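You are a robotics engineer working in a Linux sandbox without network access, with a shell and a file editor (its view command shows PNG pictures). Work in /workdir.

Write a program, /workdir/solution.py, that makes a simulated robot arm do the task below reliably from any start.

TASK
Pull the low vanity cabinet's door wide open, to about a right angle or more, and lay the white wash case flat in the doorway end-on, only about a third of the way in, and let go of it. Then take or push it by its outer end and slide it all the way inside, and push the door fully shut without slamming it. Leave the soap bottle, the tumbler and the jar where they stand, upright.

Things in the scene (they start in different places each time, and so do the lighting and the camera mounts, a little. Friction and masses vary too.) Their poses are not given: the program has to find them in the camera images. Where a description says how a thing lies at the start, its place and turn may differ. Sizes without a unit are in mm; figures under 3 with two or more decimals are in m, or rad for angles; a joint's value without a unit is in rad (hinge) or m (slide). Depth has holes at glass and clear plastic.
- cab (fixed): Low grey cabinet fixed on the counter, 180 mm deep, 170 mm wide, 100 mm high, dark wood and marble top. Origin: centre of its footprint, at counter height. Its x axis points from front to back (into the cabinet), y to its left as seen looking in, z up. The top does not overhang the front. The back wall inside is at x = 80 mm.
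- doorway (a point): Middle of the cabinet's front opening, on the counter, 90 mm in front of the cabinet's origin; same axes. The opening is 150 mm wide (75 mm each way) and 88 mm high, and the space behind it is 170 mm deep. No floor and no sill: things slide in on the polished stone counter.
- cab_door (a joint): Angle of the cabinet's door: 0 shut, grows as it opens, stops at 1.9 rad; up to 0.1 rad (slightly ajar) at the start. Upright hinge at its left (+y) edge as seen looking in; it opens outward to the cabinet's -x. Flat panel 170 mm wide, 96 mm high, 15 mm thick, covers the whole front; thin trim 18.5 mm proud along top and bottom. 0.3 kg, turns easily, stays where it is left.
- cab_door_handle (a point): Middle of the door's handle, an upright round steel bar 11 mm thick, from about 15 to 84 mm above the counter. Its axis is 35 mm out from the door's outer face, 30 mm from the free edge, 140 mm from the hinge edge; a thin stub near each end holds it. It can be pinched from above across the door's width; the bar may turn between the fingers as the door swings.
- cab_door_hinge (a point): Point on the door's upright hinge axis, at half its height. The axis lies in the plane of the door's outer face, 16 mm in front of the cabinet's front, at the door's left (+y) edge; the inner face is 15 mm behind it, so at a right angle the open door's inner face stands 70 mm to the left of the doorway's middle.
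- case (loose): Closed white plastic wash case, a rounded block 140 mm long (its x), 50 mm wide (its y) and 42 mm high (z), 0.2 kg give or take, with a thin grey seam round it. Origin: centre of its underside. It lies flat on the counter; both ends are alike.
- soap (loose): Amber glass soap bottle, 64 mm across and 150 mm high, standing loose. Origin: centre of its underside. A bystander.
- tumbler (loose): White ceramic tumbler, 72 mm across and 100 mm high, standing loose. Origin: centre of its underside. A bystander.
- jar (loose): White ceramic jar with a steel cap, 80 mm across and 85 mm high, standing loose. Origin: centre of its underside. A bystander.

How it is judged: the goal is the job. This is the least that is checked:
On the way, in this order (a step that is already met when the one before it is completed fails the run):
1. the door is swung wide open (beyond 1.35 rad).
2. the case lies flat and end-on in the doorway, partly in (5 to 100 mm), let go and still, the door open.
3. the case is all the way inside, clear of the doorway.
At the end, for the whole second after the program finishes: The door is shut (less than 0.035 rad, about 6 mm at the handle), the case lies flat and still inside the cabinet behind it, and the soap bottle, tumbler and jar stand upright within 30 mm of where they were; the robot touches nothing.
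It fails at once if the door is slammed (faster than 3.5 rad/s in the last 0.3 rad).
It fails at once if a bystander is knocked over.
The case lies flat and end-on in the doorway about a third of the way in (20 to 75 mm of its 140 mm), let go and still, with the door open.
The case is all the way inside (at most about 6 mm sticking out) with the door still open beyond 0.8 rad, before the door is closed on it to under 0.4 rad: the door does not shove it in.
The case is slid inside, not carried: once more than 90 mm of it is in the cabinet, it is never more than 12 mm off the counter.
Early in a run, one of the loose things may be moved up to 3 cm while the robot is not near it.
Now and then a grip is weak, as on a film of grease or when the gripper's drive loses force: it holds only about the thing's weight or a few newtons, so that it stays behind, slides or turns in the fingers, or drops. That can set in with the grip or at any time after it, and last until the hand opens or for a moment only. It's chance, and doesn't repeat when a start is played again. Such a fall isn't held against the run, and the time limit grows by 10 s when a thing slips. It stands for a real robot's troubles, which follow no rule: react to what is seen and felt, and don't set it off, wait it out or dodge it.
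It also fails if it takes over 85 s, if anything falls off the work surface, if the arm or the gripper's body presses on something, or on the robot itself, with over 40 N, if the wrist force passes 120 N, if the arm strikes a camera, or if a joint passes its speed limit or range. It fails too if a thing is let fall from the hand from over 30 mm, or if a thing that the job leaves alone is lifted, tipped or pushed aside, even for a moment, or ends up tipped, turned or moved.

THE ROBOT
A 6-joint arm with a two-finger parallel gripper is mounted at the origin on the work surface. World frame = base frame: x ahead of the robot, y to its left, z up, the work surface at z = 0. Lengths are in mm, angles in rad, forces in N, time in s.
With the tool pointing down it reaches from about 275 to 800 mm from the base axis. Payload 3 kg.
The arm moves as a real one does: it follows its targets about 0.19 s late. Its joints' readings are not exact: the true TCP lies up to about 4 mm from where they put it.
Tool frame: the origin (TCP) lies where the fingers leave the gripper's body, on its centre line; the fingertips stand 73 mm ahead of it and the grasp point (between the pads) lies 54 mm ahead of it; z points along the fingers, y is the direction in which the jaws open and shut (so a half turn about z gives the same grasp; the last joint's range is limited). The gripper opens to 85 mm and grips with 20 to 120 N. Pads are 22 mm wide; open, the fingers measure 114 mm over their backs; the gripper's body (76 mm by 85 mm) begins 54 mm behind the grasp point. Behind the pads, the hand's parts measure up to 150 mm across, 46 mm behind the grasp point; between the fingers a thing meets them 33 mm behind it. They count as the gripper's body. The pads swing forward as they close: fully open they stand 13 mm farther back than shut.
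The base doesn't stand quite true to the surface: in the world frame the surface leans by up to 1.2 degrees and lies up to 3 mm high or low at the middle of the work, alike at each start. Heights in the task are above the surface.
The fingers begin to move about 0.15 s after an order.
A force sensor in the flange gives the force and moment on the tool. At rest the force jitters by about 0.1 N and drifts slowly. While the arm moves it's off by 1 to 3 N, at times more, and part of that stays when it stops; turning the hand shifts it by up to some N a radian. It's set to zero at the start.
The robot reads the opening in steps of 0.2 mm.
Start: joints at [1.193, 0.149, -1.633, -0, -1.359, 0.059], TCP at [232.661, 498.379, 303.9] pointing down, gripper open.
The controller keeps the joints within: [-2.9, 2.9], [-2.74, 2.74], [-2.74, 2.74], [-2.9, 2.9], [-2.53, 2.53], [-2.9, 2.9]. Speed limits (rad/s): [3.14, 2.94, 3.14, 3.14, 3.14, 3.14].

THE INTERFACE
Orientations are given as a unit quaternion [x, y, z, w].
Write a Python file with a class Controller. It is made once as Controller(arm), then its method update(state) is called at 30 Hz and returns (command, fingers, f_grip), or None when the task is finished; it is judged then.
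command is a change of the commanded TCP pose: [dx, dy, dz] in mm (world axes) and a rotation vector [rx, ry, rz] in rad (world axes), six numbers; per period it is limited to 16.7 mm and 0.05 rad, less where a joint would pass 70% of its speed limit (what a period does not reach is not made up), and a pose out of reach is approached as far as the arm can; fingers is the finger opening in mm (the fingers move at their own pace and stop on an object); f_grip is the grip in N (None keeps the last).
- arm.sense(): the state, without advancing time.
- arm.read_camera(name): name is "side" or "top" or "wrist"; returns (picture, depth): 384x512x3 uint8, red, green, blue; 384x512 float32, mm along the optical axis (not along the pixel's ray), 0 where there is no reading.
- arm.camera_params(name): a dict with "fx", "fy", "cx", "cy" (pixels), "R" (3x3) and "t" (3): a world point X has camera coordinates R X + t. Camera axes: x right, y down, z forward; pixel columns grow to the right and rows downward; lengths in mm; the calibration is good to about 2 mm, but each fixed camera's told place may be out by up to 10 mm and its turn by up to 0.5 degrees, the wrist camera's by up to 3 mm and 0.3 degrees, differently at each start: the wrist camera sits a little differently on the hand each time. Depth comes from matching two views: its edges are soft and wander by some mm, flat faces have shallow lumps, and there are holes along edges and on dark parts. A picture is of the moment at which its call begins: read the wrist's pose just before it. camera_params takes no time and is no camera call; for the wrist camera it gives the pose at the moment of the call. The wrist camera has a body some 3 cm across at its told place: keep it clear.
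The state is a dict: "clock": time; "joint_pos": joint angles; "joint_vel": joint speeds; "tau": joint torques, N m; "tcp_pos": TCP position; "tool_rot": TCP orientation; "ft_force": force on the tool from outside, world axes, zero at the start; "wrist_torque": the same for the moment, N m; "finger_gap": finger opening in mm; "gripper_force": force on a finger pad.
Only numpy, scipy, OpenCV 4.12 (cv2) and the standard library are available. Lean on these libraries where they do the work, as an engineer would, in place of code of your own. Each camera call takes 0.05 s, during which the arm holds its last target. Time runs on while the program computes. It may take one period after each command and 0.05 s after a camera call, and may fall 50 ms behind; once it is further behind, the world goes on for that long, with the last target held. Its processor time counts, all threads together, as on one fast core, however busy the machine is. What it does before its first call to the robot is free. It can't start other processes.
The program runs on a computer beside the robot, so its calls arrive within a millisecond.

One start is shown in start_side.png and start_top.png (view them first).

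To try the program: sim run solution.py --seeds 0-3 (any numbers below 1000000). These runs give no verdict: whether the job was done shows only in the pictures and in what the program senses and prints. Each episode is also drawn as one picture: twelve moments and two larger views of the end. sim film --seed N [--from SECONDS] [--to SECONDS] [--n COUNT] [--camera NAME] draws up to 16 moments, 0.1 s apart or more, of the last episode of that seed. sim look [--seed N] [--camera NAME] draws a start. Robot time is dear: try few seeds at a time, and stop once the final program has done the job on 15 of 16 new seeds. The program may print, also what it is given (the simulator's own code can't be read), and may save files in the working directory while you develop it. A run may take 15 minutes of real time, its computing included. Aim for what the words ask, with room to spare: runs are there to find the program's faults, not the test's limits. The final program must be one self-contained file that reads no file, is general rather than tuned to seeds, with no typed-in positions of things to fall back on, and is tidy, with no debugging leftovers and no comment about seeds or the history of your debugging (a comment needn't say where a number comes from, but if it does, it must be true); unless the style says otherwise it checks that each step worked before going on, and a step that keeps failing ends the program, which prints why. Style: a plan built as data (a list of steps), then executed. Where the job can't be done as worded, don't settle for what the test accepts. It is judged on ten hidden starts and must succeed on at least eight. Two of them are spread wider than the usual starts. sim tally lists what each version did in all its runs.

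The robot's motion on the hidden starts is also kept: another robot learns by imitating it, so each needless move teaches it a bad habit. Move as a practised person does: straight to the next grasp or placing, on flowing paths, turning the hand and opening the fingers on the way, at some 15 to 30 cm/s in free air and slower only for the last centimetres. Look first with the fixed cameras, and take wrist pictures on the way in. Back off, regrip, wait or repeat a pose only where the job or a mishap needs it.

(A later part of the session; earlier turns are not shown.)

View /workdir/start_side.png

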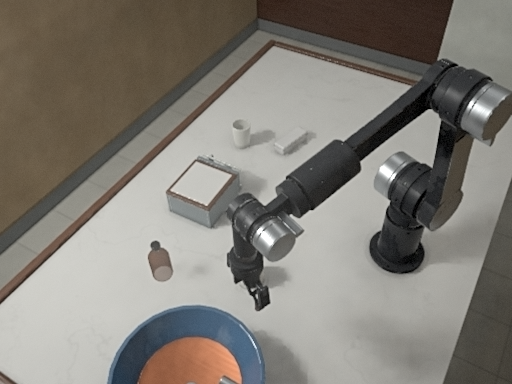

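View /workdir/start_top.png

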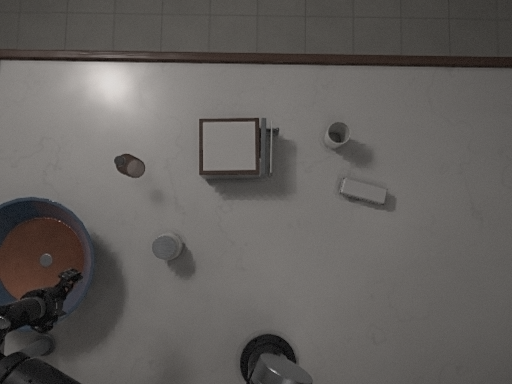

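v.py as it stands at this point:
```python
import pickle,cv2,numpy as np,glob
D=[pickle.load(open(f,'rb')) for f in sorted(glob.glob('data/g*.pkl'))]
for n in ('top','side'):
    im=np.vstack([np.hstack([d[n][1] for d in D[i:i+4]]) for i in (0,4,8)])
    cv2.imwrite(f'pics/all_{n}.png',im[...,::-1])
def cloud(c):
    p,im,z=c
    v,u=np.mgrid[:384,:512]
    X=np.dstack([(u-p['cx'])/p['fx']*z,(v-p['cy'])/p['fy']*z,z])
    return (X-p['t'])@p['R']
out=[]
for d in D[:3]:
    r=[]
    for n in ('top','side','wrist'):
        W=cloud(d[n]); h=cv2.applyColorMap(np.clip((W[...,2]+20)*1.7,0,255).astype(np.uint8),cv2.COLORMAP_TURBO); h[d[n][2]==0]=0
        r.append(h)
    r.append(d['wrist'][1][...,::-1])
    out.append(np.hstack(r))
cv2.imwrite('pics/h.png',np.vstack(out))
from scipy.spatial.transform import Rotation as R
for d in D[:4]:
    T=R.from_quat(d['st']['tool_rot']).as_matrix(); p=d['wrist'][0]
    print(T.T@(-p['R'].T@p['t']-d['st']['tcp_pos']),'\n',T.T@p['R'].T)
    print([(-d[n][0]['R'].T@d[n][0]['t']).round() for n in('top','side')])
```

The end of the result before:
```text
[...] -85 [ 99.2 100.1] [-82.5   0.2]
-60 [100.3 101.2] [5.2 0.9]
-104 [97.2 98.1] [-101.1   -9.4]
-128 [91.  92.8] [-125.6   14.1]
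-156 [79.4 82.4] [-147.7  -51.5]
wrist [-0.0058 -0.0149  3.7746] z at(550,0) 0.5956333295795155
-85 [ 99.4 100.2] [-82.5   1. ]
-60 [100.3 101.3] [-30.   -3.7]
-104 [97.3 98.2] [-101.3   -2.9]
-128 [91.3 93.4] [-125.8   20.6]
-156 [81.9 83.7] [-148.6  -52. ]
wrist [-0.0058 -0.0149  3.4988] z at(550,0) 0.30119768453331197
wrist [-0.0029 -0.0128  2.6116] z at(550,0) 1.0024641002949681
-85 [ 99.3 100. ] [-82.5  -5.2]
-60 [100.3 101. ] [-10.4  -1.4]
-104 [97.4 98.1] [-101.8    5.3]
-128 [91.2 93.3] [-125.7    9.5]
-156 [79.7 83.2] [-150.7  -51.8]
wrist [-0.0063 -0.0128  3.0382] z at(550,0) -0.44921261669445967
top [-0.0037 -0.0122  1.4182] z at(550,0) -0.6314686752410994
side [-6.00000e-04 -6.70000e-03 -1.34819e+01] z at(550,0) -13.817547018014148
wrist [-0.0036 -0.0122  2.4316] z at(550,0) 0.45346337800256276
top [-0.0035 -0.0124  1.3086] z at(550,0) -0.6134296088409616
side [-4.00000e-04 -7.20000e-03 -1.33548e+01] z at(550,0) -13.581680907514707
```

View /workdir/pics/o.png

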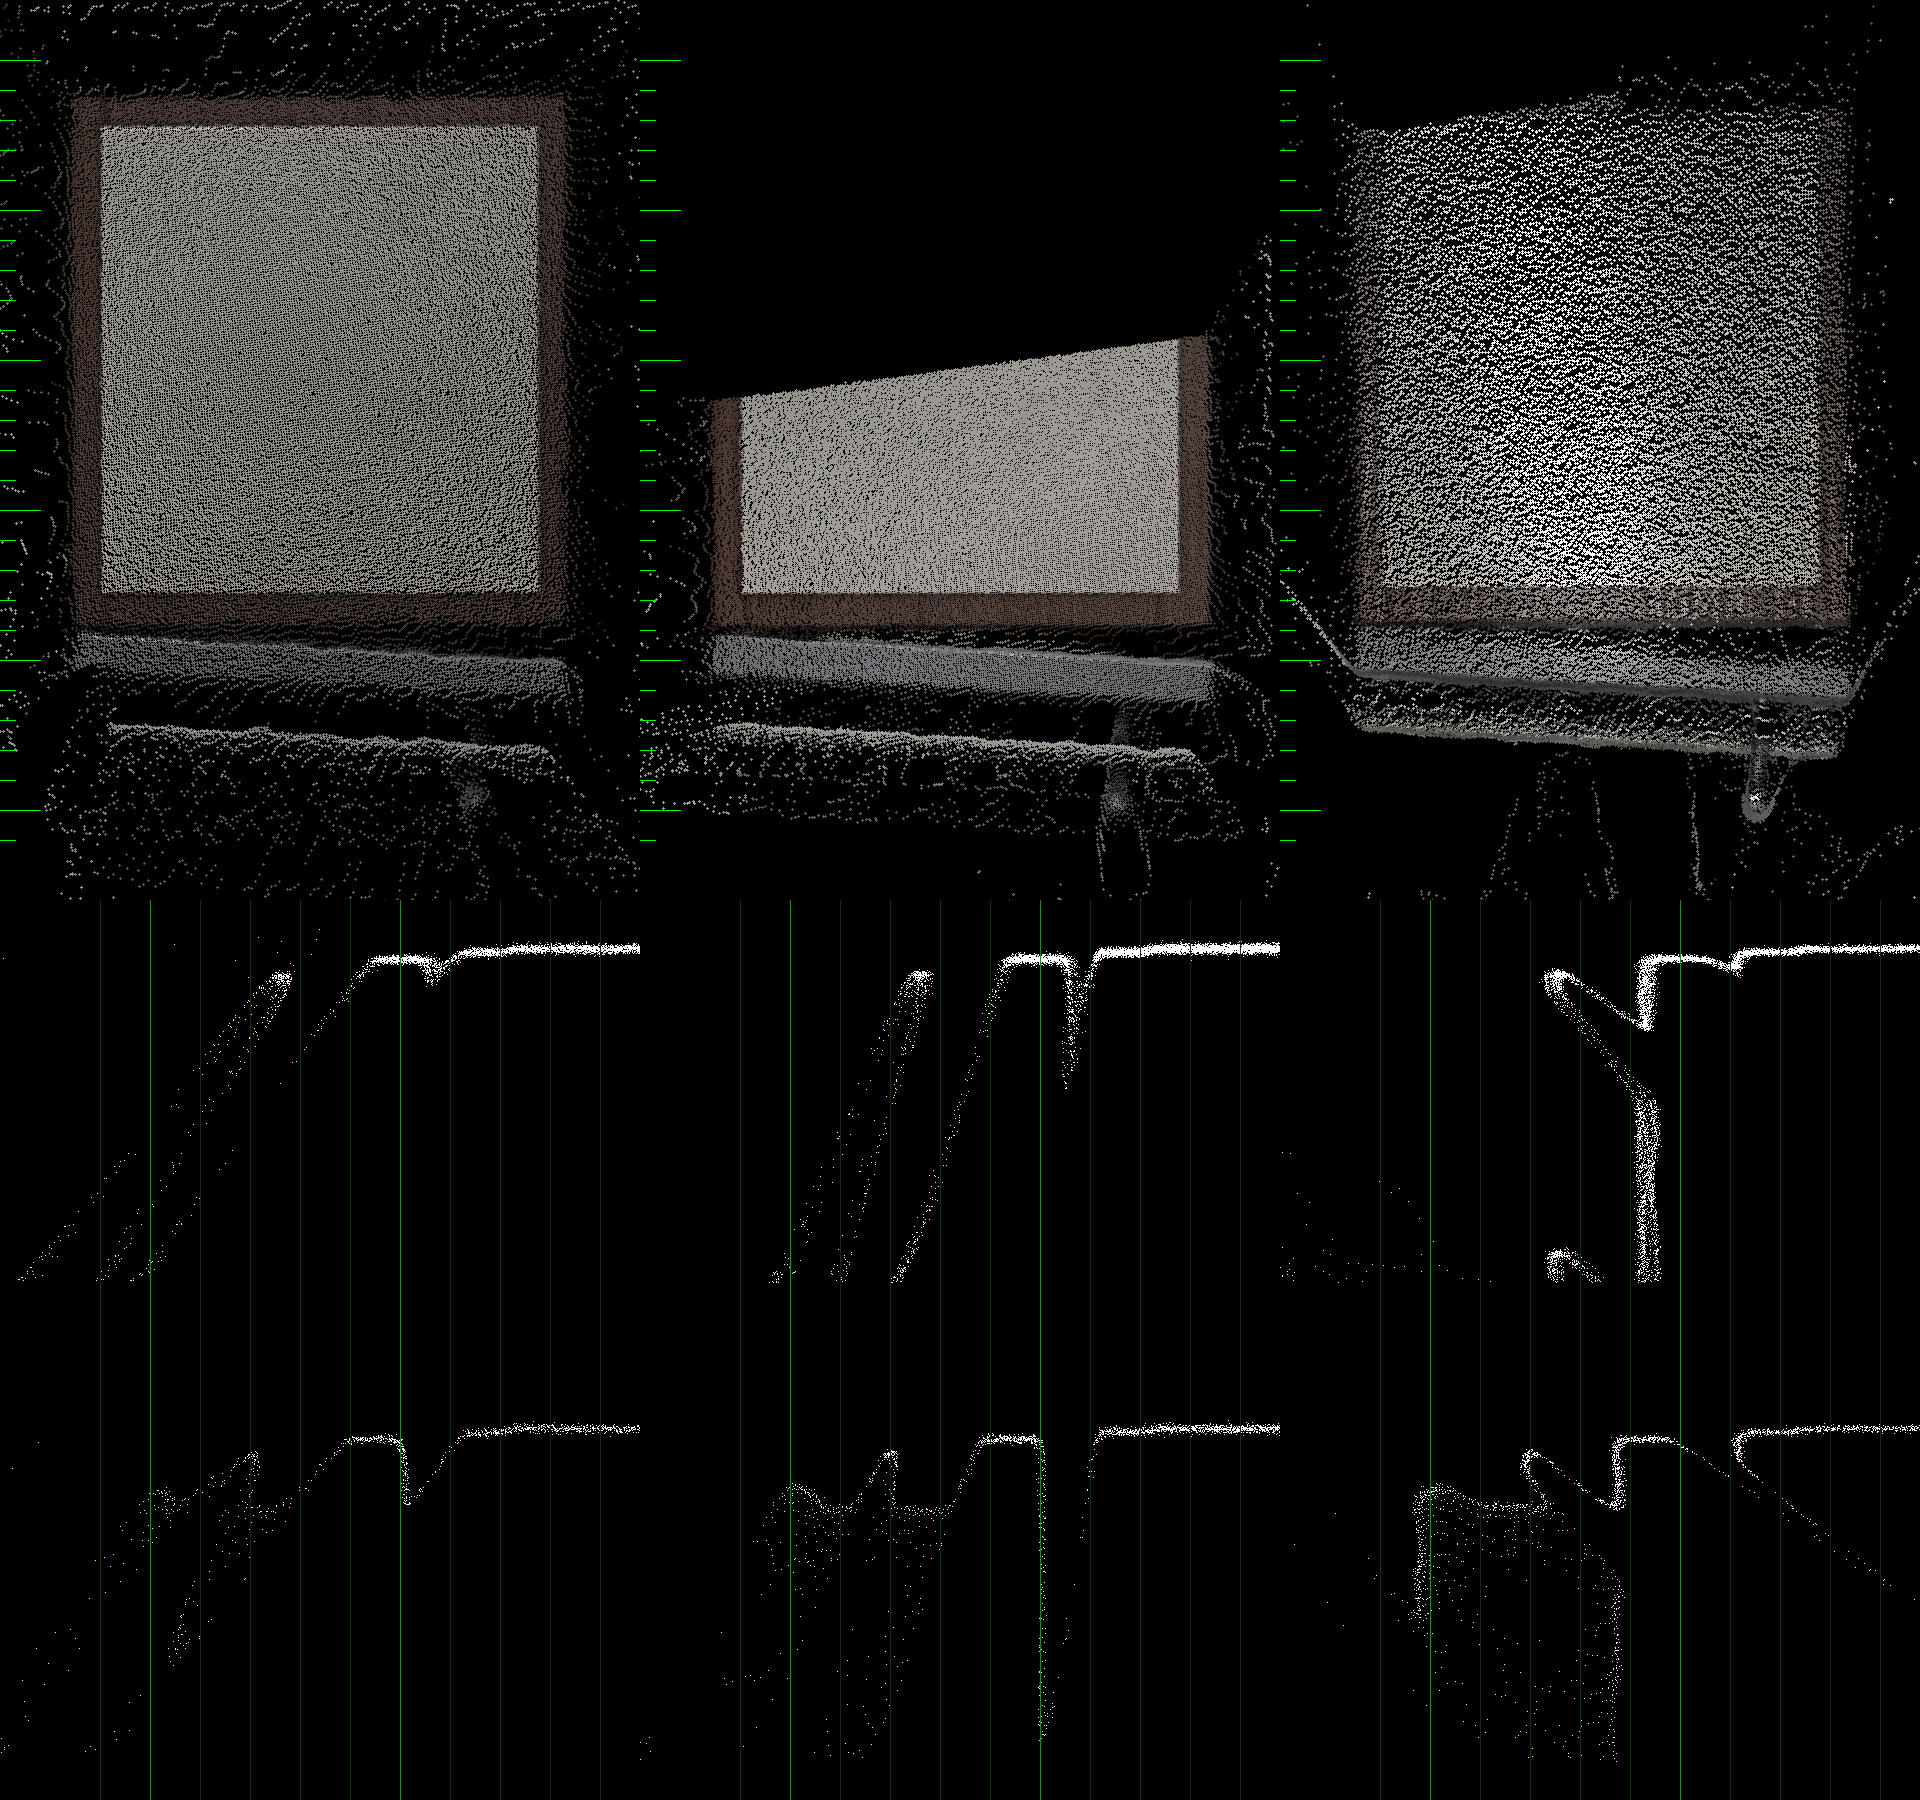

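```bash
cd /workdir; cat > solution.py <<'E'
"""Open the vanity cabinet, lay the wash case in its doorway, slide it in and shut the door.

The job is the list PLAN at the end of the file. Each step is a generator that yields once per
control period, checks its own result and raises Failed if it did not work.

Lengths are in mm and angles in rad, in a frame levelled to the counter. The pose of a thing is
(x, y, z, yaw), z being the counter under it. The pose of the hand is (x, y, z, yaw, tilt) of its
grasp point: yaw is the side that the wrist camera is on, tilt swings the fingers to that side.
"""
import itertools
from collections import Counter, namedtuple

import cv2
import numpy as np
from scipy.interpolate import BSpline
from scipy.optimize import least_squares
from scipy.spatial.transform import Rotation

cv2.setNumThreads(1)

# The robot
RATE = 30
LAG = 0.2
GRASP_POINT = 54.0
PAD_HALF = 11.0
YAW_SPEED, TILT_SPEED = 1.15, 0.6
FAST, SLOW = 260.0, 130.0
BUMP_FORCE = 25.0

# The cabinet and its door, in the cabinet's frame
FRONT = -90.0
CAB_HEIGHT = 100.0
MARBLE_HALF = (78.0, 73.0)
HINGE = np.array([-106.0, 85.0, 0.0, 0.0])
DOOR_TOP = 97.0
TRIM = 18.5
HANDLE_OUT, HANDLE_ALONG = 35.0, 140.0

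# The case
CASE_HALF = (70.0, 25.0)
CASE_HEIGHT = 42.0

# How the job is done
HOVER = 145.0                # the grasp point's height at which the fingers clear door and tumbler
ROOM = 15.0                  # clearance sought between the hand, or its load, and other things
DOOR_WIDE, DOOR_LEAST = 1.70, 1.54
LANE = -14.0                 # the case goes in off centre, to keep the hand from the open door
LAID_DEPTH, STOWED_DEPTH = 46.0, 151.0
LIFT = 15.0
CASE_GRASPS = ((0.35, 9.0), (0.18, 23.0), (0.52, 3.0), (0.0, 38.0), (0.35, 30.0))  # tilt, setback
CASE_GRASP_HEIGHT = 26.0
HANDLE_GAP, CASE_GAP, RELEASE_GAP, PUSH_GAP = 40.0, 74.0, 66.0, 18.0
PUSH_TILT = 0.70
MAX_FAILURES = 4


class Failed(Exception):
    """A step did not work. `resume` names the step to go on from, if not the step's usual one."""

    def __init__(self, reason, resume=None):
        super().__init__(reason)
        self.resume = resume


# ---------------------------------------------------------------------------------- geometry

def wrap(angle, period=2 * np.pi):
    return (angle + period / 2) % period - period / 2


def turn(yaw):
    c, s = np.cos(yaw), np.sin(yaw)
    return np.array([[c, -s, 0.0], [s, c, 0.0], [0.0, 0.0, 1.0]])


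def from_frame(frame, pose):
    """A point or pose (or an array of them) given in `frame`, expressed outside it."""
    pose = np.array(pose, float)
    pose[..., :3] = pose[..., :3] @ turn(frame[3]).T + frame[:3]
    pose[..., 3:4] += frame[3]
    return pose


def to_frame(frame, pose):
    """The inverse of from_frame."""
    pose = np.array(pose, float)
    pose[..., :3] = (pose[..., :3] - frame[:3]) @ turn(frame[3])
    pose[..., 3:4] = wrap(pose[..., 3:4] - frame[3])
    return pose


def door_frame(cab, angle):
    """Origin at the hinge, x into the door's outer face, the panel along -y."""
    return from_frame(cab, HINGE - [0, 0, 0, angle])


def hand_rotation(pose):
    yaw, tilt = pose[..., 3], pose[..., 4]
    return Rotation.from_euler("ZYX", np.stack([yaw, -tilt, np.full_like(yaw, np.pi)], -1))


def raised(pose, z):
    return np.r_[pose[:2], z, pose[3:]]


def spline(corners, count=60):
    """A smooth path from the first of the corners to the last that rounds off the others."""
    degree = min(2, len(corners) - 1)
    knots = np.r_[[0] * degree, np.linspace(0, 1, len(corners) - degree + 1), [1] * degree]
    return BSpline(knots, np.array(corners), degree)(np.linspace(0, 1, count))


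def lattice(xs, ys, zs):
    return np.array(list(itertools.product(xs, ys, zs)), float)


def fingertip(gap):
    """How far the fingertips stand ahead of the grasp point."""
    return 19.0 - 13.0 * (gap / 85.0) ** 2


# --------------------------------------------------------------------------------- clearance

def hand_points(gap):
    """Points on the outside of the hand, in tool axes about the grasp point."""
    tip, half, wide = fingertip(gap), gap / 2, 65 + gap * 10 / 85
    sections = [(tip, 11, half + 9), (tip - 18, 11, half + 14), (tip - 36, 19, half + 22),
                (-46, 19, wide), (-65, 19, wide - 8)]
    sections += [(z, 38, 43) for z in (-54, -75, -100, -130, -170)]
    parts = [lattice((-x, 0, x), (-y, y), [z]) for z, x, y in sections]
    parts += [lattice((-x, x), (-y / 2, 0, y / 2), [z]) for z, x, y in sections if z <= -54]
    camera = lattice((50, 85), (-20, 20), (-105, -140))
    return np.vstack(parts + [camera])


CASE_POINTS = lattice(np.linspace(-CASE_HALF[0], CASE_HALF[0], 9),
                      (-CASE_HALF[1], 0, CASE_HALF[1]), (0, CASE_HEIGHT))

Solid = namedtuple("Solid", "frame low high radius", defaults=[0.0])  # a box with rounded sides


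def door_solids(cab, angle):
    door = door_frame(cab, angle)
    return [Solid(door, (-TRIM, -170, -50), (15, 0, DOOR_TOP)),
            Solid(door, (-HANDLE_OUT, -HANDLE_ALONG, -50), (0, -HANDLE_ALONG, 84), 6)]


def cabinet_solids(cab):
    return [Solid(cab, (-90, -85, 88), (90, 85, CAB_HEIGHT)),
            Solid(cab, (-90, 75, -50), (90, 85, CAB_HEIGHT)),
            Solid(cab, (-90, -85, -50), (90, -75, CAB_HEIGHT))]


def clearance(points, solids):
    """Least distance of the points (last axis but one) from the solids."""
    least = np.inf
    for frame, low, high, radius in solids:
        local = (points - frame[:3]) @ turn(frame[3])
        out = np.maximum(low - local, local - high)
        side = np.hypot(*np.moveaxis(np.maximum(out[..., :2], 0), -1, 0)) - radius
        least = np.minimum(least, np.hypot(np.maximum(side, 0), np.maximum(out[..., 2], 0)))
    return least.min(-1)


def swept(poses, points):
    """Where points fixed to the hand are at each of the poses."""
    poses = np.atleast_2d(poses)
    return points @ hand_rotation(poses).as_matrix().transpose(0, 2, 1) + poses[:, None, :3]


def first_clear(options, room_of):
    """The first option that has enough room, or else the roomiest; and its room, up to ROOM."""
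    rooms = [min(room_of(option), ROOM) for option in options]
    return options[int(np.argmax(rooms))], max(rooms)


# -------------------------------------------------------------------------------- perception

class View:
    """One camera picture, with the place of each pixel and its height above the counter."""

    def __init__(self, arm, camera, level):
        params = arm.camera_params(camera)
        picture, depth = arm.read_camera(camera)
        self.focal = np.array([params["fx"], params["fy"]])
        self.centre = np.array([params["cx"], params["cy"]])
        self.rotation = np.array(params["R"]) @ level.inv().as_matrix()
        self.eye = -self.rotation.T @ params["t"]
        self.brightness = np.log(picture[..., 1].astype(np.float32) + 8)
        depth = np.where(depth > 0, depth, cv2.dilate(depth, np.ones((3, 3))))
        rows, columns = (np.arange(n, dtype=np.float32) for n in depth.shape)
        seen = cv2.merge([(columns - params["cx"]) / params["fx"] * depth,
                          (rows[:, None] - params["cy"]) / params["fy"] * depth, depth])
        self.points = cv2.transform(seen.astype(np.float32), np.c_[self.rotation.T, self.eye])
        self.plane = self.fit_counter(self.points[::6, ::6][depth[::6, ::6] > 0])
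        self.height = cv2.transform(self.points, np.array([[*-self.plane[:2], 1, -self.plane[2]]]))
        self.height[depth == 0] = np.nan

    @staticmethod
    def fit_counter(points):
        points = points[abs(points[:, 2]) < 35].astype(float)
        if len(points) < 100:
            raise Failed("the camera does not see the counter")
        terms = np.c_[points[:, :2], np.ones(len(points))]
        plane = np.array([0, 0, np.median(points[:, 2])])
        for tolerance in (12, 6, 4, 3):
            near = abs(terms @ plane - points[:, 2]) < tolerance
            plane = np.linalg.lstsq(terms[near], points[near, 2], rcond=None)[0]
        return plane

    def on_counter(self, x, y, yaw):
        return np.array([x, y, self.plane @ [x, y, 1], yaw])

    def sample(self, image, points):
        """The image's values where a 2-D array of points appears; NaN outside the picture."""
        seen = (points - self.eye) @ self.rotation.T
        pixels = seen[..., :2] / np.maximum(seen[..., 2:], 1) * self.focal + self.centre
        return cv2.remap(image, pixels.astype(np.float32), None, cv2.INTER_LINEAR,
                         borderValue=float("nan"))

    def patches(self, low, high, thinnest=1):
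        """Each patch between two heights, as its (x, y) points and their heights."""
        mask = ((self.height > low) & (self.height < high)).astype(np.uint8)
        mask = cv2.morphologyEx(mask, cv2.MORPH_OPEN, np.ones((thinnest, thinnest)))
        count, labels, stats, _ = cv2.connectedComponentsWithStats(mask)
        for label in range(1, count):
            left, top, width, height, area = stats[label]
            if area >= 25:
                box = np.s_[top:top + height, left:left + width]
                inside = labels[box] == label
                yield self.points[box][inside][:, :2].copy(), self.height[box][inside]

    def fit_rectangle(self, image, least_drop, pose, half, height, reaches):
        """Fit a level rectangle to edges where the image's value drops going outward.

        Hidden stretches of the outline are left out. Returns None if too little of it is seen.
        """
        along = np.linspace(-0.85, 0.85, 24)
        normals = np.repeat([[1.0, 0, 0], [-1, 0, 0], [0, 1, 0], [0, -1, 0]], len(along), 0)
        outline = (normals + abs(normals[:, [1, 0, 2]]) * np.tile(along, 4)[:, None]) * [*half, 0]
        for reach in reaches:
            offsets = np.arange(-reach - 2, reach + 2.1, 0.5)
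            probes = from_frame(pose, outline[:, None] + normals[:, None] * offsets[:, None]
                                + [0, 0, height])
            values = self.sample(image, probes)
            drops = np.nan_to_num(values[:, :-8] - values[:, 8:])
            weights = np.maximum(drops - 0.7 * drops.max(1, keepdims=True), 0)
            weights *= abs(np.arange(drops.shape[1]) - drops.argmax(1)[:, None]) <= 8
            found = drops.max(1) > least_drop
            if found.sum() < 12:
                return None
            shift = weights[found] @ offsets[4:-4] / weights[found].sum(1)
            normal = normals[found]
            edges = from_frame(pose, outline[found] + normal * shift[:, None])

            def misses(guess):
                local = to_frame(self.on_counter(*guess), edges)
                return ((local - outline[found]) * normal).sum(1)

            fit = least_squares(misses, pose[[0, 1, 3]], loss="soft_l1", x_scale=[1, 1, 0.02],
                                max_nfev=12)
            pose = self.on_counter(*fit.x)
        good = abs(normal[abs(fit.fun) < 2.5]).sum(0)
        return pose if good[0] >= 8 and good[1] >= 6 else None


def bounding_box(points):
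    """Centre, length, width and direction of the least rectangle round the points."""
    centre, (a, b), degrees = cv2.minAreaRect(points)
    return np.array(centre), max(a, b), min(a, b), np.radians(degrees + (90 if b > a else 0))


def refine_cabinet(view, cab, reaches):
    """The cabinet's pose from the edge of its marble against the dark wood, or None."""
    on_top = abs(view.height - CAB_HEIGHT) < 25
    image = np.where(on_top | np.isnan(view.height), view.brightness, np.nan)
    return view.fit_rectangle(image, 0.2, view.on_counter(*cab[[0, 1, 3]]), MARBLE_HALF,
                              CAB_HEIGHT, reaches)


def find_cabinet(view):
    """The cabinet's pose; its front is the side where the door stands out beyond the top."""
    for points, heights in view.patches(CAB_HEIGHT - 10, CAB_HEIGHT + 12, 7):
        centre, length, width, yaw = bounding_box(points)
        if not (150 < width < 195 and length < 230 and len(points) > 1500):
            continue
        cab = refine_cabinet(view, view.on_counter(*centre, yaw), (22, 10))
        if cab is None:
            cab = refine_cabinet(view, view.on_counter(*centre, yaw + np.pi / 2), (22, 10))
        if cab is None:
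            continue
        strip = lattice(range(-116, -96, 2), range(-70, 71, 5), [DOOR_TOP])[None]
        sides = [cab + [0, 0, 0, k * np.pi / 2] for k in range(4)]
        cab = max(sides, key=lambda side: np.sum(
            abs(view.sample(view.height, from_frame(side, strip)) - DOOR_TOP) < 20))
        return refine_cabinet(view, np.r_[cab[:3], wrap(cab[3])], (10, 6))
    return None


def find_door(view, cab, widest=1.95):
    """The door's angle from the strip of its top edge, or None."""
    angles = np.arange(-0.06, widest, 0.006)
    reach = np.arange(60, 166, 7)
    strips = [lattice(xs, -reach, [DOOR_TOP]) for xs in ((1.5, 4, 7.5, 11), (-4, -6.5, -9))]
    cab = view.on_counter(*cab[[0, 1, 3]])
    probes = np.array([from_frame(door_frame(cab, angle), np.vstack(strips)) for angle in angles])
    hits = np.nan_to_num(np.clip(1.25 - abs(view.sample(view.height, probes) - DOOR_TOP) / 8, 0, 1))
    top, before = np.split(hits, [len(strips[0])], axis=1)
    score = top.mean(1) - before.mean(1)
    if score.max() < 0.25:
        return None
    return float(np.median(angles[score > score.max() - 0.04]))


def find_case(view):
    """The pose of the case where the whole of it shows, or None."""
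    for points, heights in view.patches(CASE_HEIGHT - 8, CASE_HEIGHT + 8, 7):
        centre, length, width, yaw = bounding_box(points)
        if 122 < length < 155 and 35 < width < 62:
            return view.on_counter(*centre, yaw)
    return None


def refine_case(view, guess, lift=0.0):
    """The pose of the case from a close view of a part of it, or None.

    Its z is that of its underside, which may be up to `lift` above the counter.
    """
    patches = [(points, heights) for points, heights
               in view.patches(CASE_HEIGHT - 5, CASE_HEIGHT + lift + 5, 15)
               if np.linalg.norm(points.mean(0) - guess[:2]) < 130]
    if not patches:
        return None
    points, heights = max(patches, key=lambda patch: len(patch[1]))
    top = float(np.median(heights))
    centre, length, width, yaw = bounding_box(points)
    if length > 90 and width < 60:
        guess = np.r_[guess[:3], guess[3] + wrap(yaw - guess[3], np.pi)]
    guess = view.on_counter(*centre, guess[3])
    spare = max(CASE_HALF[0] - np.ptp(points @ turn(guess[3])[:2, 0]) / 2, 0)
    hidden = cv2.dilate((view.height > top + 15).astype(np.uint8), np.ones((7, 7)))
    image = np.where(hidden, np.nan, np.clip(view.height, top - 9, top))
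    for shift in (spare, -spare):
        case = view.fit_rectangle(image, 4, from_frame(guess, [shift, 0, 0, 0]), CASE_HALF, top,
                                  (12, 6))
        if case is not None:
            return case + [0, 0, top - CASE_HEIGHT if lift else 0, 0]
    return None


def find_bystanders(view):
    """Each upright thing of a bystander's size, as (x, y, height, number of pixels)."""
    found = []
    for points, heights in view.patches(60, np.inf):
        top = np.percentile(heights, 90)
        centre, length, _, _ = bounding_box(points[heights > 0.8 * top])
        if top < 175 and 15 < length < 100:
            found.append([*centre, 150 if top > 120 else 100, len(points)])
    return np.reshape(found, (-1, 4))


# ------------------------------------------------------------------------------------ motion

class Hand:
    """Moves the hand. Moves that overlap in time add up, so that one flows into the next."""

    def __init__(self, state, level):
        self.level = level
        self.state = state
        self.pose = self.measured()
        self.sent = self.pose.copy()
        self.queue = np.zeros((0, 5))
        self.gap, self.grip = 85.0, 30.0
        self.bias = np.zeros(3)

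    def measured(self):
        axes = (self.level * Rotation.from_quat(self.state["tool_rot"])).as_matrix()
        point = self.level.apply(self.state["tcp_pos"]) + GRASP_POINT * axes[:, 2]
        return np.r_[point, np.arctan2(axes[0, 1], -axes[1, 1]), np.arctan2(axes[2, 0], -axes[2, 2])]

    def force(self):
        return self.level.apply(self.state["ft_force"]) - self.bias

    def tare(self):
        self.bias = self.bias + self.force()

    def goal(self):
        return self.pose + self.queue.sum(0)

    def time_left(self):
        return len(self.queue) / RATE

    def command(self):
        """Advance by one period and return the change of the TCP's pose, in world axes."""
        if len(self.queue):
            self.pose, self.queue = self.pose + self.queue[0], self.queue[1:]
        old, new = (self.level.inv() * hand_rotation(pose) for pose in (self.sent, self.pose))
        shift = (self.level.inv().apply(self.pose[:3] - self.sent[:3])
                 - new.apply([0, 0, GRASP_POINT]) + old.apply([0, 0, GRASP_POINT]))
        self.sent = self.pose.copy()
        return np.r_[shift, (new * old.inv()).as_rotvec()]

    def start(self, path, speed, ramp=0.45):
        """Set off from the present goal along a path, easing in and out."""
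        path = np.vstack([self.goal(), path])
        path[:, 3] = np.unwrap(path[:, 3])
        steps = np.diff(path, axis=0)
        paces = np.c_[np.linalg.norm(steps[:, :3], axis=1) / speed, steps[:, 3] / YAW_SPEED,
                      steps[:, 4] / TILT_SPEED]
        times = np.r_[0, np.cumsum(np.linalg.norm(paces, 4, axis=1) + 1e-9)]
        rate = np.convolve(np.ones(int(times[-1] * RATE) + 1),
                           np.hanning(int(ramp * RATE) + 2)[1:-1] ** 0.5)
        progress = np.r_[0, np.cumsum(rate)] / rate.sum() * times[-1]
        steps = np.diff([np.interp(progress, times, column) for column in path.T]).T
        queue = np.zeros((max(len(steps), len(self.queue)), 5))
        queue[:len(steps)] += steps
        queue[:len(self.queue)] += self.queue
        self.queue = queue

    def stop(self):
        """Drop the moves under way and come back to where the hand really is."""
        self.queue = self.queue[:0]
        self.start(self.measured(), 400, 0.1)

    def run(self, until=0.0, watch=None):
        """Go on until only so many seconds of motion are left, or until watch() is true."""
        while self.time_left() > until:
            yield
            if watch is not None and watch():
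                return True
            if np.linalg.norm(self.force()) > BUMP_FORCE:
                self.stop()
                raise Failed("the hand bumped into something")
        return False

    def move(self, path, speed, until=0.0, watch=None, ramp=0.45):
        self.start(path, speed, ramp)
        return (yield from self.run(until, watch))

    def wait(self, seconds):
        for _ in range(round(seconds * RATE)):
            yield

    def arrive(self):
        """Finish the moves under way, and make up for any motion that the arm's limits cut."""
        yield from self.run()
        for _ in range(RATE // 2):
            if np.linalg.norm(self.measured()[:3] - self.pose[:3]) < 2.5:
                return
            yield
        goal, self.pose = self.pose, self.measured()
        self.sent = self.pose.copy()
        yield from self.move(goal, SLOW)

    def pinch(self, grip):
        """Close the fingers until they stop; returns the gap."""
        self.gap, self.grip = 0.0, grip
        gaps = []
        while len(gaps) < 9 or (gaps[-3] - gaps[-1] > 0.5 and len(gaps) < 1.5 * RATE):
            yield
            gaps.append(self.state["finger_gap"])
        return gaps[-1]

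    def release(self, gap):
        self.gap = gap
        for _ in range(RATE):
            if self.state["finger_gap"] > gap - 7:
                return
            yield


# ----------------------------------------------------------------------------------- the job

class Job:
    """What is known of the scene, and the actions that the plan's steps are made of."""

    def __init__(self, arm):
        self.arm = arm
        plane = View(arm, "top", Rotation.identity()).plane
        self.level = Rotation.align_vectors([[0, 0, 1]], [[-plane[0], -plane[1], 1]])[0]
        self.hand = Hand(arm.sense(), self.level)
        self.cab = self.cab_from_above = self.door = self.case = self.bystanders = None

    # Looking

    def look(self, camera):
        view = View(self.arm, camera, self.level)
        self.hand.state = self.arm.sense()
        return view

    def top_error(self):
        """What to add to a pose from the top camera to agree with the wrist camera."""
        return (self.cab - self.cab_from_above) * [1, 1, 1, 0]

    def survey(self):
        view = self.look("top")
        self.cab = self.cab_from_above = find_cabinet(view)
        yield
        if self.cab is None:
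            raise Failed("the cabinet was not found")
        self.door = find_door(view, self.cab, 0.25) or 0.0
        self.case = find_case(view)
        if self.case is None:
            raise Failed("the case was not found")
        self.bystanders = find_bystanders(view)

    def glance(self, case=True):
        """Catch up with loose things that were moved, as far as the arm does not hide them."""
        view = self.look("top")
        for seen in find_bystanders(view):
            for known in self.bystanders:
                if np.linalg.norm(seen[:2] - known[:2]) < 45 and seen[3] > 0.8 * known[3]:
                    known[:2] = seen[:2]
        seen = find_case(view) if case else None
        if seen is not None:
            self.case = seen + self.top_error()

    def see_cabinet(self, view):
        cab = refine_cabinet(view, self.cab, (22, 5))
        if cab is not None:
            self.case[:3] += (cab - self.cab)[:3]
            self.cab = cab
        return cab is not None

    def see_door(self, view):
        angle = find_door(view, self.cab)
        if angle is not None:
            self.door = angle
        return angle is not None

    def see_case(self, view):
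        case = refine_case(view, self.case)
        if case is not None:
            self.case = case
        return case is not None

    def case_in_cabinet(self):
        """How far the case is in, its sideways place and its skew."""
        x, y, _, yaw = to_frame(self.cab, self.case)
        skew = wrap(yaw, np.pi)
        return x + CASE_HALF[0] * np.cos(skew) - FRONT, y, skew

    # Planning

    def obstacles(self):
        solids = cabinet_solids(self.cab) + door_solids(self.cab, self.door)
        for x, y, height, _ in self.bystanders:
            frame = np.r_[[x, y] + self.top_error()[:2], self.cab[2], 0]
            solids.append(Solid(frame, (0, 0, -50), (0, 0, height), 39))
        return solids

    def room(self, poses, gap):
        return clearance(swept(poses, hand_points(gap)), self.obstacles()).min()

    def free_swing(self, case):
        """How far, up to DOOR_WIDE, the door can open and stay clear of the case."""
        points = from_frame(case, CASE_POINTS)
        for angle in np.arange(0.3, DOOR_WIDE + 0.02, 0.02):
            if clearance(points, door_solids(self.cab, angle)) < 8:
                return angle - 0.02
        return DOOR_WIDE

    def case_in_the_way(self):
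        return self.free_swing(self.case) < DOOR_LEAST

    def handle_grasp(self, angle):
        """The pads take the bar a little outward of its axis, to pass the door's trim."""
        return from_frame(door_frame(self.cab, angle), [-HANDLE_OUT - 2, -HANDLE_ALONG, 78, 0, 0])

    def laid_case(self):
        return from_frame(self.cab, [FRONT + LAID_DEPTH - CASE_HALF[0], LANE, 0, 0])

    def choose_case_grasp(self):
        """A grasp, in the case's frame, with room both where the case lies and in the doorway."""
        self.case[3] = self.cab[3] + wrap(self.case[3] - self.cab[3], np.pi)
        other_end = self.case + [0, 0, 0, np.pi]
        bearing = np.arctan2(self.case[1], self.case[0])
        ends = [case for case in (self.case, other_end) if abs(wrap(case[3] - bearing)) < 2.6]
        options = [(case, np.array([-setback, 0, CASE_GRASP_HEIGHT, 0, tilt]))
                   for case in ends or [self.case] for tilt, setback in CASE_GRASPS]
        (self.case, grasp), _ = first_clear(options, lambda option: 3 + min(
            self.room(from_frame(*option), CASE_GAP),
            self.room(from_frame(self.laid_case(), option[1]), RELEASE_GAP)))
        return grasp

    def carry_path(self, grasp, target):
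        """The shortest, lowest roomy path that brings the held case end-on to `target`."""
        def hand_at(case, lift=0.0):
            return from_frame(np.add(case, [0, 0, lift, 0]), grasp)

        start = to_frame(target, self.case)
        sidesteps = [np.zeros(4)] + [[far * np.cos(a), far * np.sin(a), 0, 0]
                                     for far in (60, 120) for a in np.arange(8) * np.pi / 4]
        options = []
        for lift, run_in, sidestep in itertools.product((LIFT, 65, 125), range(70, 320, 45), sidesteps):
            corners = [start, start + [0, 0, lift, 0]]
            if np.any(sidestep):
                corners.append(corners[1] * [1, 1, 1, 0.7] + sidestep)
            if lift > LIFT:
                corners += [[-run_in, 0, lift, 0]] * 2
            corners += [[-run_in, 0, LIFT, 0], [-25, 0, LIFT, 0], [0, 0, LIFT * 0.6, 0]]
            length = np.linalg.norm(np.diff(np.array(corners)[:, :3], axis=0), axis=1).sum()
            options.append((length + 2 * lift, corners))
        options.sort(key=lambda option: option[0])

        load = hand_rotation(grasp).inv().apply(CASE_POINTS - grasp[:3])
        points = np.vstack([hand_points(2 * CASE_HALF[1]), load])
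        solids = self.obstacles()
        best_margin, best = -np.inf, None
        for count, (_, corners) in enumerate(options, 1):
            path = np.array([hand_at(case) for case in from_frame(target, spline(corners, 36))])
            rooms = clearance(swept(path, points), solids)
            needed = [rooms[end] - 3 + 0.15 * np.linalg.norm(path[:, :2] - path[end, :2], axis=1)
                      for end in (0, -1)]
            margin = np.min(rooms - np.minimum(np.minimum(*needed), ROOM + 3))
            if margin > best_margin:
                best_margin, best = margin, path
            if margin >= 0:
                break
            if count % 5 == 0:
                yield
        if best_margin < -12:
            raise Failed("there is no clear way for the case")
        return best

    def push_pose(self, depth, lane, tilt):
        """The hand with its fingertips' front edge at the outer end of a case that far in."""
        edge = np.array([FRONT + depth - 2 * CASE_HALF[0], lane, 23.0, 0, tilt])
        edge[:3] -= hand_rotation(edge).apply([PAD_HALF, 0, fingertip(PUSH_GAP)])
        return from_frame(self.cab, edge)

    def door_push_pose(self, angle, away=0.0):
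        """The shut fingers, upright and square to the cabinet, against the door's upper trim."""
        out = TRIM + PAD_HALF + 6 * abs(np.sin(angle)) + away
        return from_frame(door_frame(self.cab, angle), [-out, -98, 92, angle, 0])

    # Moving

    def rise(self, gap):
        """Go up until the fingers are clear of everything low; the next move may overlap."""
        hand = self.hand
        hand.gap = gap
        pose = hand.goal()
        if pose[2] < self.cab[2] + HOVER - 10:
            if FRONT - 60 < to_frame(self.cab, pose)[0] < 0 and pose[4] > 0.1:
                pose[:3] -= turn(self.cab[3])[:, 0] * 20
            yield from hand.move(raised(pose, self.cab[2] + HOVER + 10), FAST * 0.8, until=0.3)

    def take_handle(self):
        hand = self.hand
        yield from self.rise(HANDLE_GAP)

        def above():
            return raised(self.handle_grasp(self.door), self.cab[2] + HOVER + 25)

        start = hand.goal()
        corner = raised(start + 0.75 * (above() - start), max(start[2], above()[2]))
        corner[3:] = start[3] + wrap(above()[3] - start[3]), 0
        yield from hand.move(spline([start, corner, np.r_[above()[:3], corner[3:]]]), FAST, until=0.5)
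        seen = self.see_cabinet(self.look("wrist"))
        yield from hand.move(above(), SLOW, until=0.2)
        hand.start(raised(above(), self.cab[2] + HOVER - 15), SLOW)
        yield from hand.wait(0.15)
        view = self.look("wrist")
        if not (self.see_cabinet(view) or seen):
            raise Failed("the wrist camera does not see the cabinet")
        if not self.see_door(view):
            raise Failed("the wrist camera does not see the door")
        grasp = self.handle_grasp(self.door)
        hand.start(raised(grasp, hand.goal()[2]), SLOW, 0.3)
        hand.tare()
        yield from hand.move(grasp, SLOW * 0.8)
        self.glance()
        yield from hand.arrive()
        hand.tare()
        gap = yield from hand.pinch(30)
        if not 7 < gap < 16:
            yield from hand.release(HANDLE_GAP)
            raise Failed(f"the fingers closed to {gap:.0f} mm, not on the handle")

    def pull_door(self):
        hand = self.hand
        target = max(self.free_swing(self.case), DOOR_LEAST)
        hinge = door_frame(self.cab, 0)

        def give_way():
            """Yield to forces that do not turn the door; true if the handle is lost."""
            radial = np.r_[hand.pose[:2] - hinge[:2], 0]
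            for axis in (radial / np.linalg.norm(radial), np.array([0, 0, 1.0])):
                force = hand.force() @ axis
                hand.pose[:3] += axis * np.clip(0.02 * (force - np.clip(force, -4, 4)), -0.4, 0.4)
            return hand.state["finger_gap"] < 5

        arc = [self.handle_grasp(angle) for angle in np.linspace(self.door, target, 40)]
        try:
            lost = yield from hand.move(arc, 170, watch=give_way, ramp=0.55)
            if lost:
                hand.stop()
                raise Failed("the handle slipped from the fingers")
            yield from hand.wait(0.1)
        except Failed:
            yield from hand.release(HANDLE_GAP - 10)
            raise
        finally:
            self.door = wrap(self.cab[3] - hand.goal()[3])
        yield from hand.release(HANDLE_GAP - 10)

    def check_door_open(self):
        yield from self.rise(HANDLE_GAP)
        if not self.see_door(self.look("wrist")):
            raise Failed("the wrist camera does not see the door")
        if self.door < DOOR_LEAST - 0.08:
            raise Failed(f"the door is open only {self.door:.2f} rad")

    def take_case(self):
        hand = self.hand
        yield from self.rise(max(hand.gap, HANDLE_GAP))
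        hand.gap = CASE_GAP

        def above(height=HOVER):
            return raised(from_frame(self.case, self.grasp), self.case[2] + height)

        self.grasp = self.choose_case_grasp()
        yield from hand.move(above(HOVER + 10), FAST, until=0.35)
        seen = self.see_case(self.look("wrist"))
        if seen:
            self.grasp = self.choose_case_grasp()
            yield from hand.move(above(), FAST * 0.7, until=0.3)
            hand.start(above(HOVER - 45), SLOW)
        yield from hand.wait(0.3 if seen else 0.6)
        if not (self.see_case(self.look("wrist")) or seen):
            self.glance()
            raise Failed("the wrist camera does not see the case lying flat")
        if not seen:
            self.grasp = self.choose_case_grasp()
        hand.start(raised(above(), hand.goal()[2]), SLOW, 0.3)
        if not seen:
            yield from hand.run(0.1)
        hand.tare()
        yield from hand.move(from_frame(self.case, self.grasp), SLOW)
        self.glance(case=False)
        yield from hand.arrive()
        hand.tare()
        gap = yield from hand.pinch(50)
        if abs(gap - 2 * CASE_HALF[1]) > 4:
            yield from hand.release(CASE_GAP)
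            raise Failed(f"the fingers closed to {gap:.0f} mm, not across the case")

    def held_case(self):
        """Where the case is if it has not moved in the fingers."""
        return from_frame(self.hand.measured()[:4], np.r_[-self.grasp[:3], -self.grasp[3]])

    def carry_case(self, target):
        """Carry the case low to `target`, set it down and let go."""
        hand = self.hand

        def dropped():
            if hand.state["finger_gap"] > 2 * CASE_HALF[1] - 6:
                self.case = raised(self.held_case(), target[2])
                return False
            hand.stop()
            raise Failed("the case slipped from the fingers")

        def near():
            return dropped() or np.linalg.norm(hand.measured()[:2] - path[-1, :2]) < 65

        try:
            path = yield from self.carry_path(self.grasp, target)
            yield from hand.move(path, 190, until=0.3, watch=near, ramp=0.55)
            place = from_frame(target, self.grasp)
            case = refine_case(self.look("wrist"), self.case, LIFT + 8)
            if case is not None:
                grasp = to_frame(case, hand.measured())
                shift = np.clip(grasp[:3] - self.grasp[:3], (-30, 0, -2), (4, 0, LIFT))
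                place[:3] += turn(target[3]) @ shift
                hand.start(place + [0, 0, 0.6 * LIFT, 0, 0], SLOW)
            yield from hand.run(0.3, dropped)
            hand.tare()
            if (yield from hand.move(place, 40, watch=lambda: dropped() or hand.force()[2] > 7, ramp=0.3)):
                hand.stop()
            yield from hand.run()
            yield from hand.wait(0.1)
        except Failed:
            yield from hand.release(CASE_GAP)
            raise
        yield from hand.release(RELEASE_GAP)
        self.case = target.copy()

    def lay_case(self):
        yield from self.carry_case(self.laid_case())

    def set_case_aside(self):
        """Take the case out of the door's swing, by as little as will do."""
        yield from self.take_case()
        hinge = door_frame(self.cab, 0)
        away = np.arctan2(*(self.case - hinge)[1::-1])
        spots = [self.case + [far * np.cos(away + a), far * np.sin(away + a), 0, 0]
                 for far in range(40, 200, 25) for a in (0, 0.5, -0.5, 1, -1)]
        open_door = door_solids(self.cab, DOOR_WIDE)
        for spot in spots:
            points = from_frame(spot, CASE_POINTS)
            if (clearance(points, open_door + self.obstacles()) > 2 * ROOM
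                    and self.room(from_frame(spot, self.grasp), CASE_GAP) > ROOM
                    and self.free_swing(spot) >= DOOR_WIDE):
                yield from self.carry_case(spot)
                return
            yield
        yield from self.hand.release(CASE_GAP)
        raise Failed("there is no free place for the case")

    def get_behind_case(self):
        """Draw the open fingers back past the case's outer end and see how the case lies."""
        hand = self.hand
        poses = [self.push_pose(LAID_DEPTH - 14, LANE, tilt) for tilt in np.linspace(PUSH_TILT, 0, 8)]
        pose, _ = first_clear(poses, lambda pose: self.room(pose, RELEASE_GAP))
        hand.tare()
        yield from hand.move(pose, 170)
        yield from hand.wait(0.1)
        if not self.see_case(self.look("wrist")):
            raise Failed("the wrist camera does not see the case in the doorway")
        depth, lane, skew = self.case_in_cabinet()
        if not (LAID_DEPTH - 10 < depth < 70 and abs(lane - LANE) < 15 and abs(skew) < 0.12):
            raise Failed(f"the case lies {depth:.0f} mm in, {lane:.0f} mm aside, {skew:.2f} rad askew")
        hand.gap = PUSH_GAP
        yield from hand.wait(0.35)

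    def push_case(self):
        hand = self.hand
        depth, lane, _ = self.case_in_cabinet()
        hand.tare()
        yield from hand.move(self.push_pose(depth, lane, hand.goal()[4]), 50, until=0.25, ramp=0.3)
        tilts = np.linspace(hand.goal()[4], PUSH_TILT, 12)
        path = [self.push_pose(d, lane, tilt) for d, tilt in zip(np.linspace(depth, STOWED_DEPTH, 12), tilts)]
        if (yield from hand.move(path, 110, watch=lambda: np.linalg.norm(hand.force()) > 14)):
            hand.stop()
            yield from hand.run()
        self.case = from_frame(self.cab, [FRONT + STOWED_DEPTH - CASE_HALF[0], lane, 0, 0])

    def check_case_inside(self):
        hand = self.hand
        yield from hand.wait(0.1)
        lane = self.case_in_cabinet()[1]
        yield from hand.move(self.push_pose(STOWED_DEPTH - 55, lane, PUSH_TILT) + [0, 0, 30, 0, 0],
                             FAST * 0.7, until=0.3)
        if not self.see_case(self.look("wrist")):
            raise Failed("the wrist camera does not see the case")
        depth = self.case_in_cabinet()[0]
        if depth < 2 * CASE_HALF[0] + 2:
            raise Failed(f"the case is only {depth:.0f} mm in")

    def shut_door(self):
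        hand = self.hand
        hand.gap = 0.0
        start, behind = hand.goal(), self.door_push_pose(self.door, 14)
        over = raised(behind, self.cab[2] + HOVER + 5)
        up = np.r_[start[:2] - turn(self.cab[3])[:2, 0] * 25, over[2] + 10, start[3], start[4] / 2]
        yield from hand.move(spline([start, up, over]), FAST, until=0.35)
        yield from hand.move(behind, SLOW, until=0.25)
        hand.tare()
        angles = np.linspace(self.door, 0.07, 30)
        yield from hand.move([self.door_push_pose(angle) for angle in angles], 160, until=0.25, ramp=0.6)
        inward = turn(self.cab[3])[:, 0]
        shut = yield from hand.move(self.door_push_pose(0, -8), 15, ramp=0.25,
                                    watch=lambda: hand.force() @ inward < -6)
        hand.stop()
        self.door = 0.0

    def check_door_shut(self):
        hand = self.hand
        yield from hand.move(self.door_push_pose(0, 12), SLOW, until=0.15, ramp=0.3)
        yield from hand.move(raised(hand.goal(), self.cab[2] + HOVER), SLOW)
        yield from hand.wait(LAG)
        view = self.look("wrist")
        self.see_cabinet(view)
        if not self.see_door(view):
            raise Failed("the wrist camera does not see the door")
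        if self.door > 0.025:
            raise Failed(f"the door is still open {self.door:.2f} rad")


# ---------------------------------------------------------------------------------- the plan

Step = namedtuple("Step", "name action retry_from only_if", defaults=[None])

PLAN = [
    Step("survey", Job.survey, "survey"),
    Step("clear the door's swing", Job.set_case_aside, "clear the door's swing", Job.case_in_the_way),
    Step("take the handle", Job.take_handle, "take the handle"),
    Step("pull the door open", Job.pull_door, "take the handle"),
    Step("see the door open", Job.check_door_open, "take the handle"),
    Step("take the case", Job.take_case, "take the case"),
    Step("lay the case in the doorway", Job.lay_case, "take the case"),
    Step("get behind the case", Job.get_behind_case, "take the case"),
    Step("slide the case in", Job.push_case, "slide the case in"),
    Step("see the case inside", Job.check_case_inside, "slide the case in"),
    Step("push the door shut", Job.shut_door, "push the door shut"),
    Step("see the door shut", Job.check_door_shut, "push the door shut"),
]


class Controller:
    def __init__(self, arm):
        self.job = Job(arm)
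        self.program = self.execute(PLAN)

    def execute(self, plan):
        names = [step.name for step in plan]
        failures = Counter()
        index = 0
        while index < len(plan):
            step = plan[index]
            try:
                if step.only_if is None or step.only_if(self.job):
                    yield from step.action(self.job)
                index += 1
            except Failed as failure:
                failures[step.name] += 1
                print(f"{self.job.hand.state['clock']:.1f} s, {step.name}: {failure}")
                if failures[step.name] >= MAX_FAILURES:
                    print(f"Giving up: '{step.name}' failed {MAX_FAILURES} times.")
                    return
                index = names.index(failure.resume or step.retry_from)
        print("Done: the case is inside and the door is shut.")

    def update(self, state):
        hand = self.job.hand
        hand.state = state
        try:
            next(self.program)
        except StopIteration:
            return None
        return hand.command(), hand.gap, hand.grip
E
cat > off.py <<'E'
import pickle,glob,time,numpy as np
from solution import *
class A:
    def __init__(s,p,im,z): s.p,s.im,s.z=p,im,z
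    def camera_params(s,n): return s.p
    def read_camera(s,n): return s.im,s.z
def lev(a):
    pl=View(a,'top',Rotation.identity()).plane
    return Rotation.align_vectors([[0,0,1]],[[-pl[0],-pl[1],1]])[0]
np.set_printoptions(precision=2,suppress=True,linewidth=170)
if __name__=='__main__':
  for f in sorted(glob.glob('data/g*.pkl')):
    a=A(*pickle.load(open(f,'rb'))['top']); l=lev(a); t=time.time(); v=View(a,'top',l); t1=time.time()
    cab=find_cabinet(v); t2=time.time(); d=find_door(v,cab,.25); c=find_case(v); b=find_bystanders(v); t3=time.time()
    J=Job.__new__(Job); J.cab=cab
    print(cab,d,to_frame(cab,c),round(J.free_swing(c),2),[tuple(to_frame(cab,x[:3])[:2].round().astype(int).tolist()) for x in b],np.diff([t,t1,t2,t3])*1e3)
  L,S=pickle.load(open(glob.glob('data/fly*')[0],'rb'))
  a=A(*S[0][2:]); l=lev(a); v=View(a,'',l); cab=find_cabinet(v); c=find_case(v); print(cab,find_door(v,cab,.25),c)
  for s in S[1:]:
    if s[0]=='wrist':
        v=View(A(*s[2:]),'',l); t=time.time(); k=refine_cabinet(v,cab,(22,5)); t1=time.time(); d=find_door(v,cab if k is None else k); t2=time.time(); print(k,d,refine_case(v,c),np.diff([t,t1,t2,time.time()])*1e3)
E
python3 off.py
```

```text
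Traceback (most recent call last):
  File "/workdir/off.py", line 16, in <module>
    print(cab,d,to_frame(cab,c),round(J.free_swing(c),2),[tuple(to_frame(cab,x[:3])[:2].round().astype(int).tolist()) for x in b],np.diff([t,t1,t2,t3])*1e3)
                ~~~~~~~~^^^^^^^
  File "/workdir/solution.py", line 87, in to_frame
    pose[..., :3] = (pose[..., :3] - frame[:3]) @ turn(frame[3])
                     ~~~~^^^^^^^^^
IndexError: too many indices for array: array is 0-dimensional, but 1 were indexed
```

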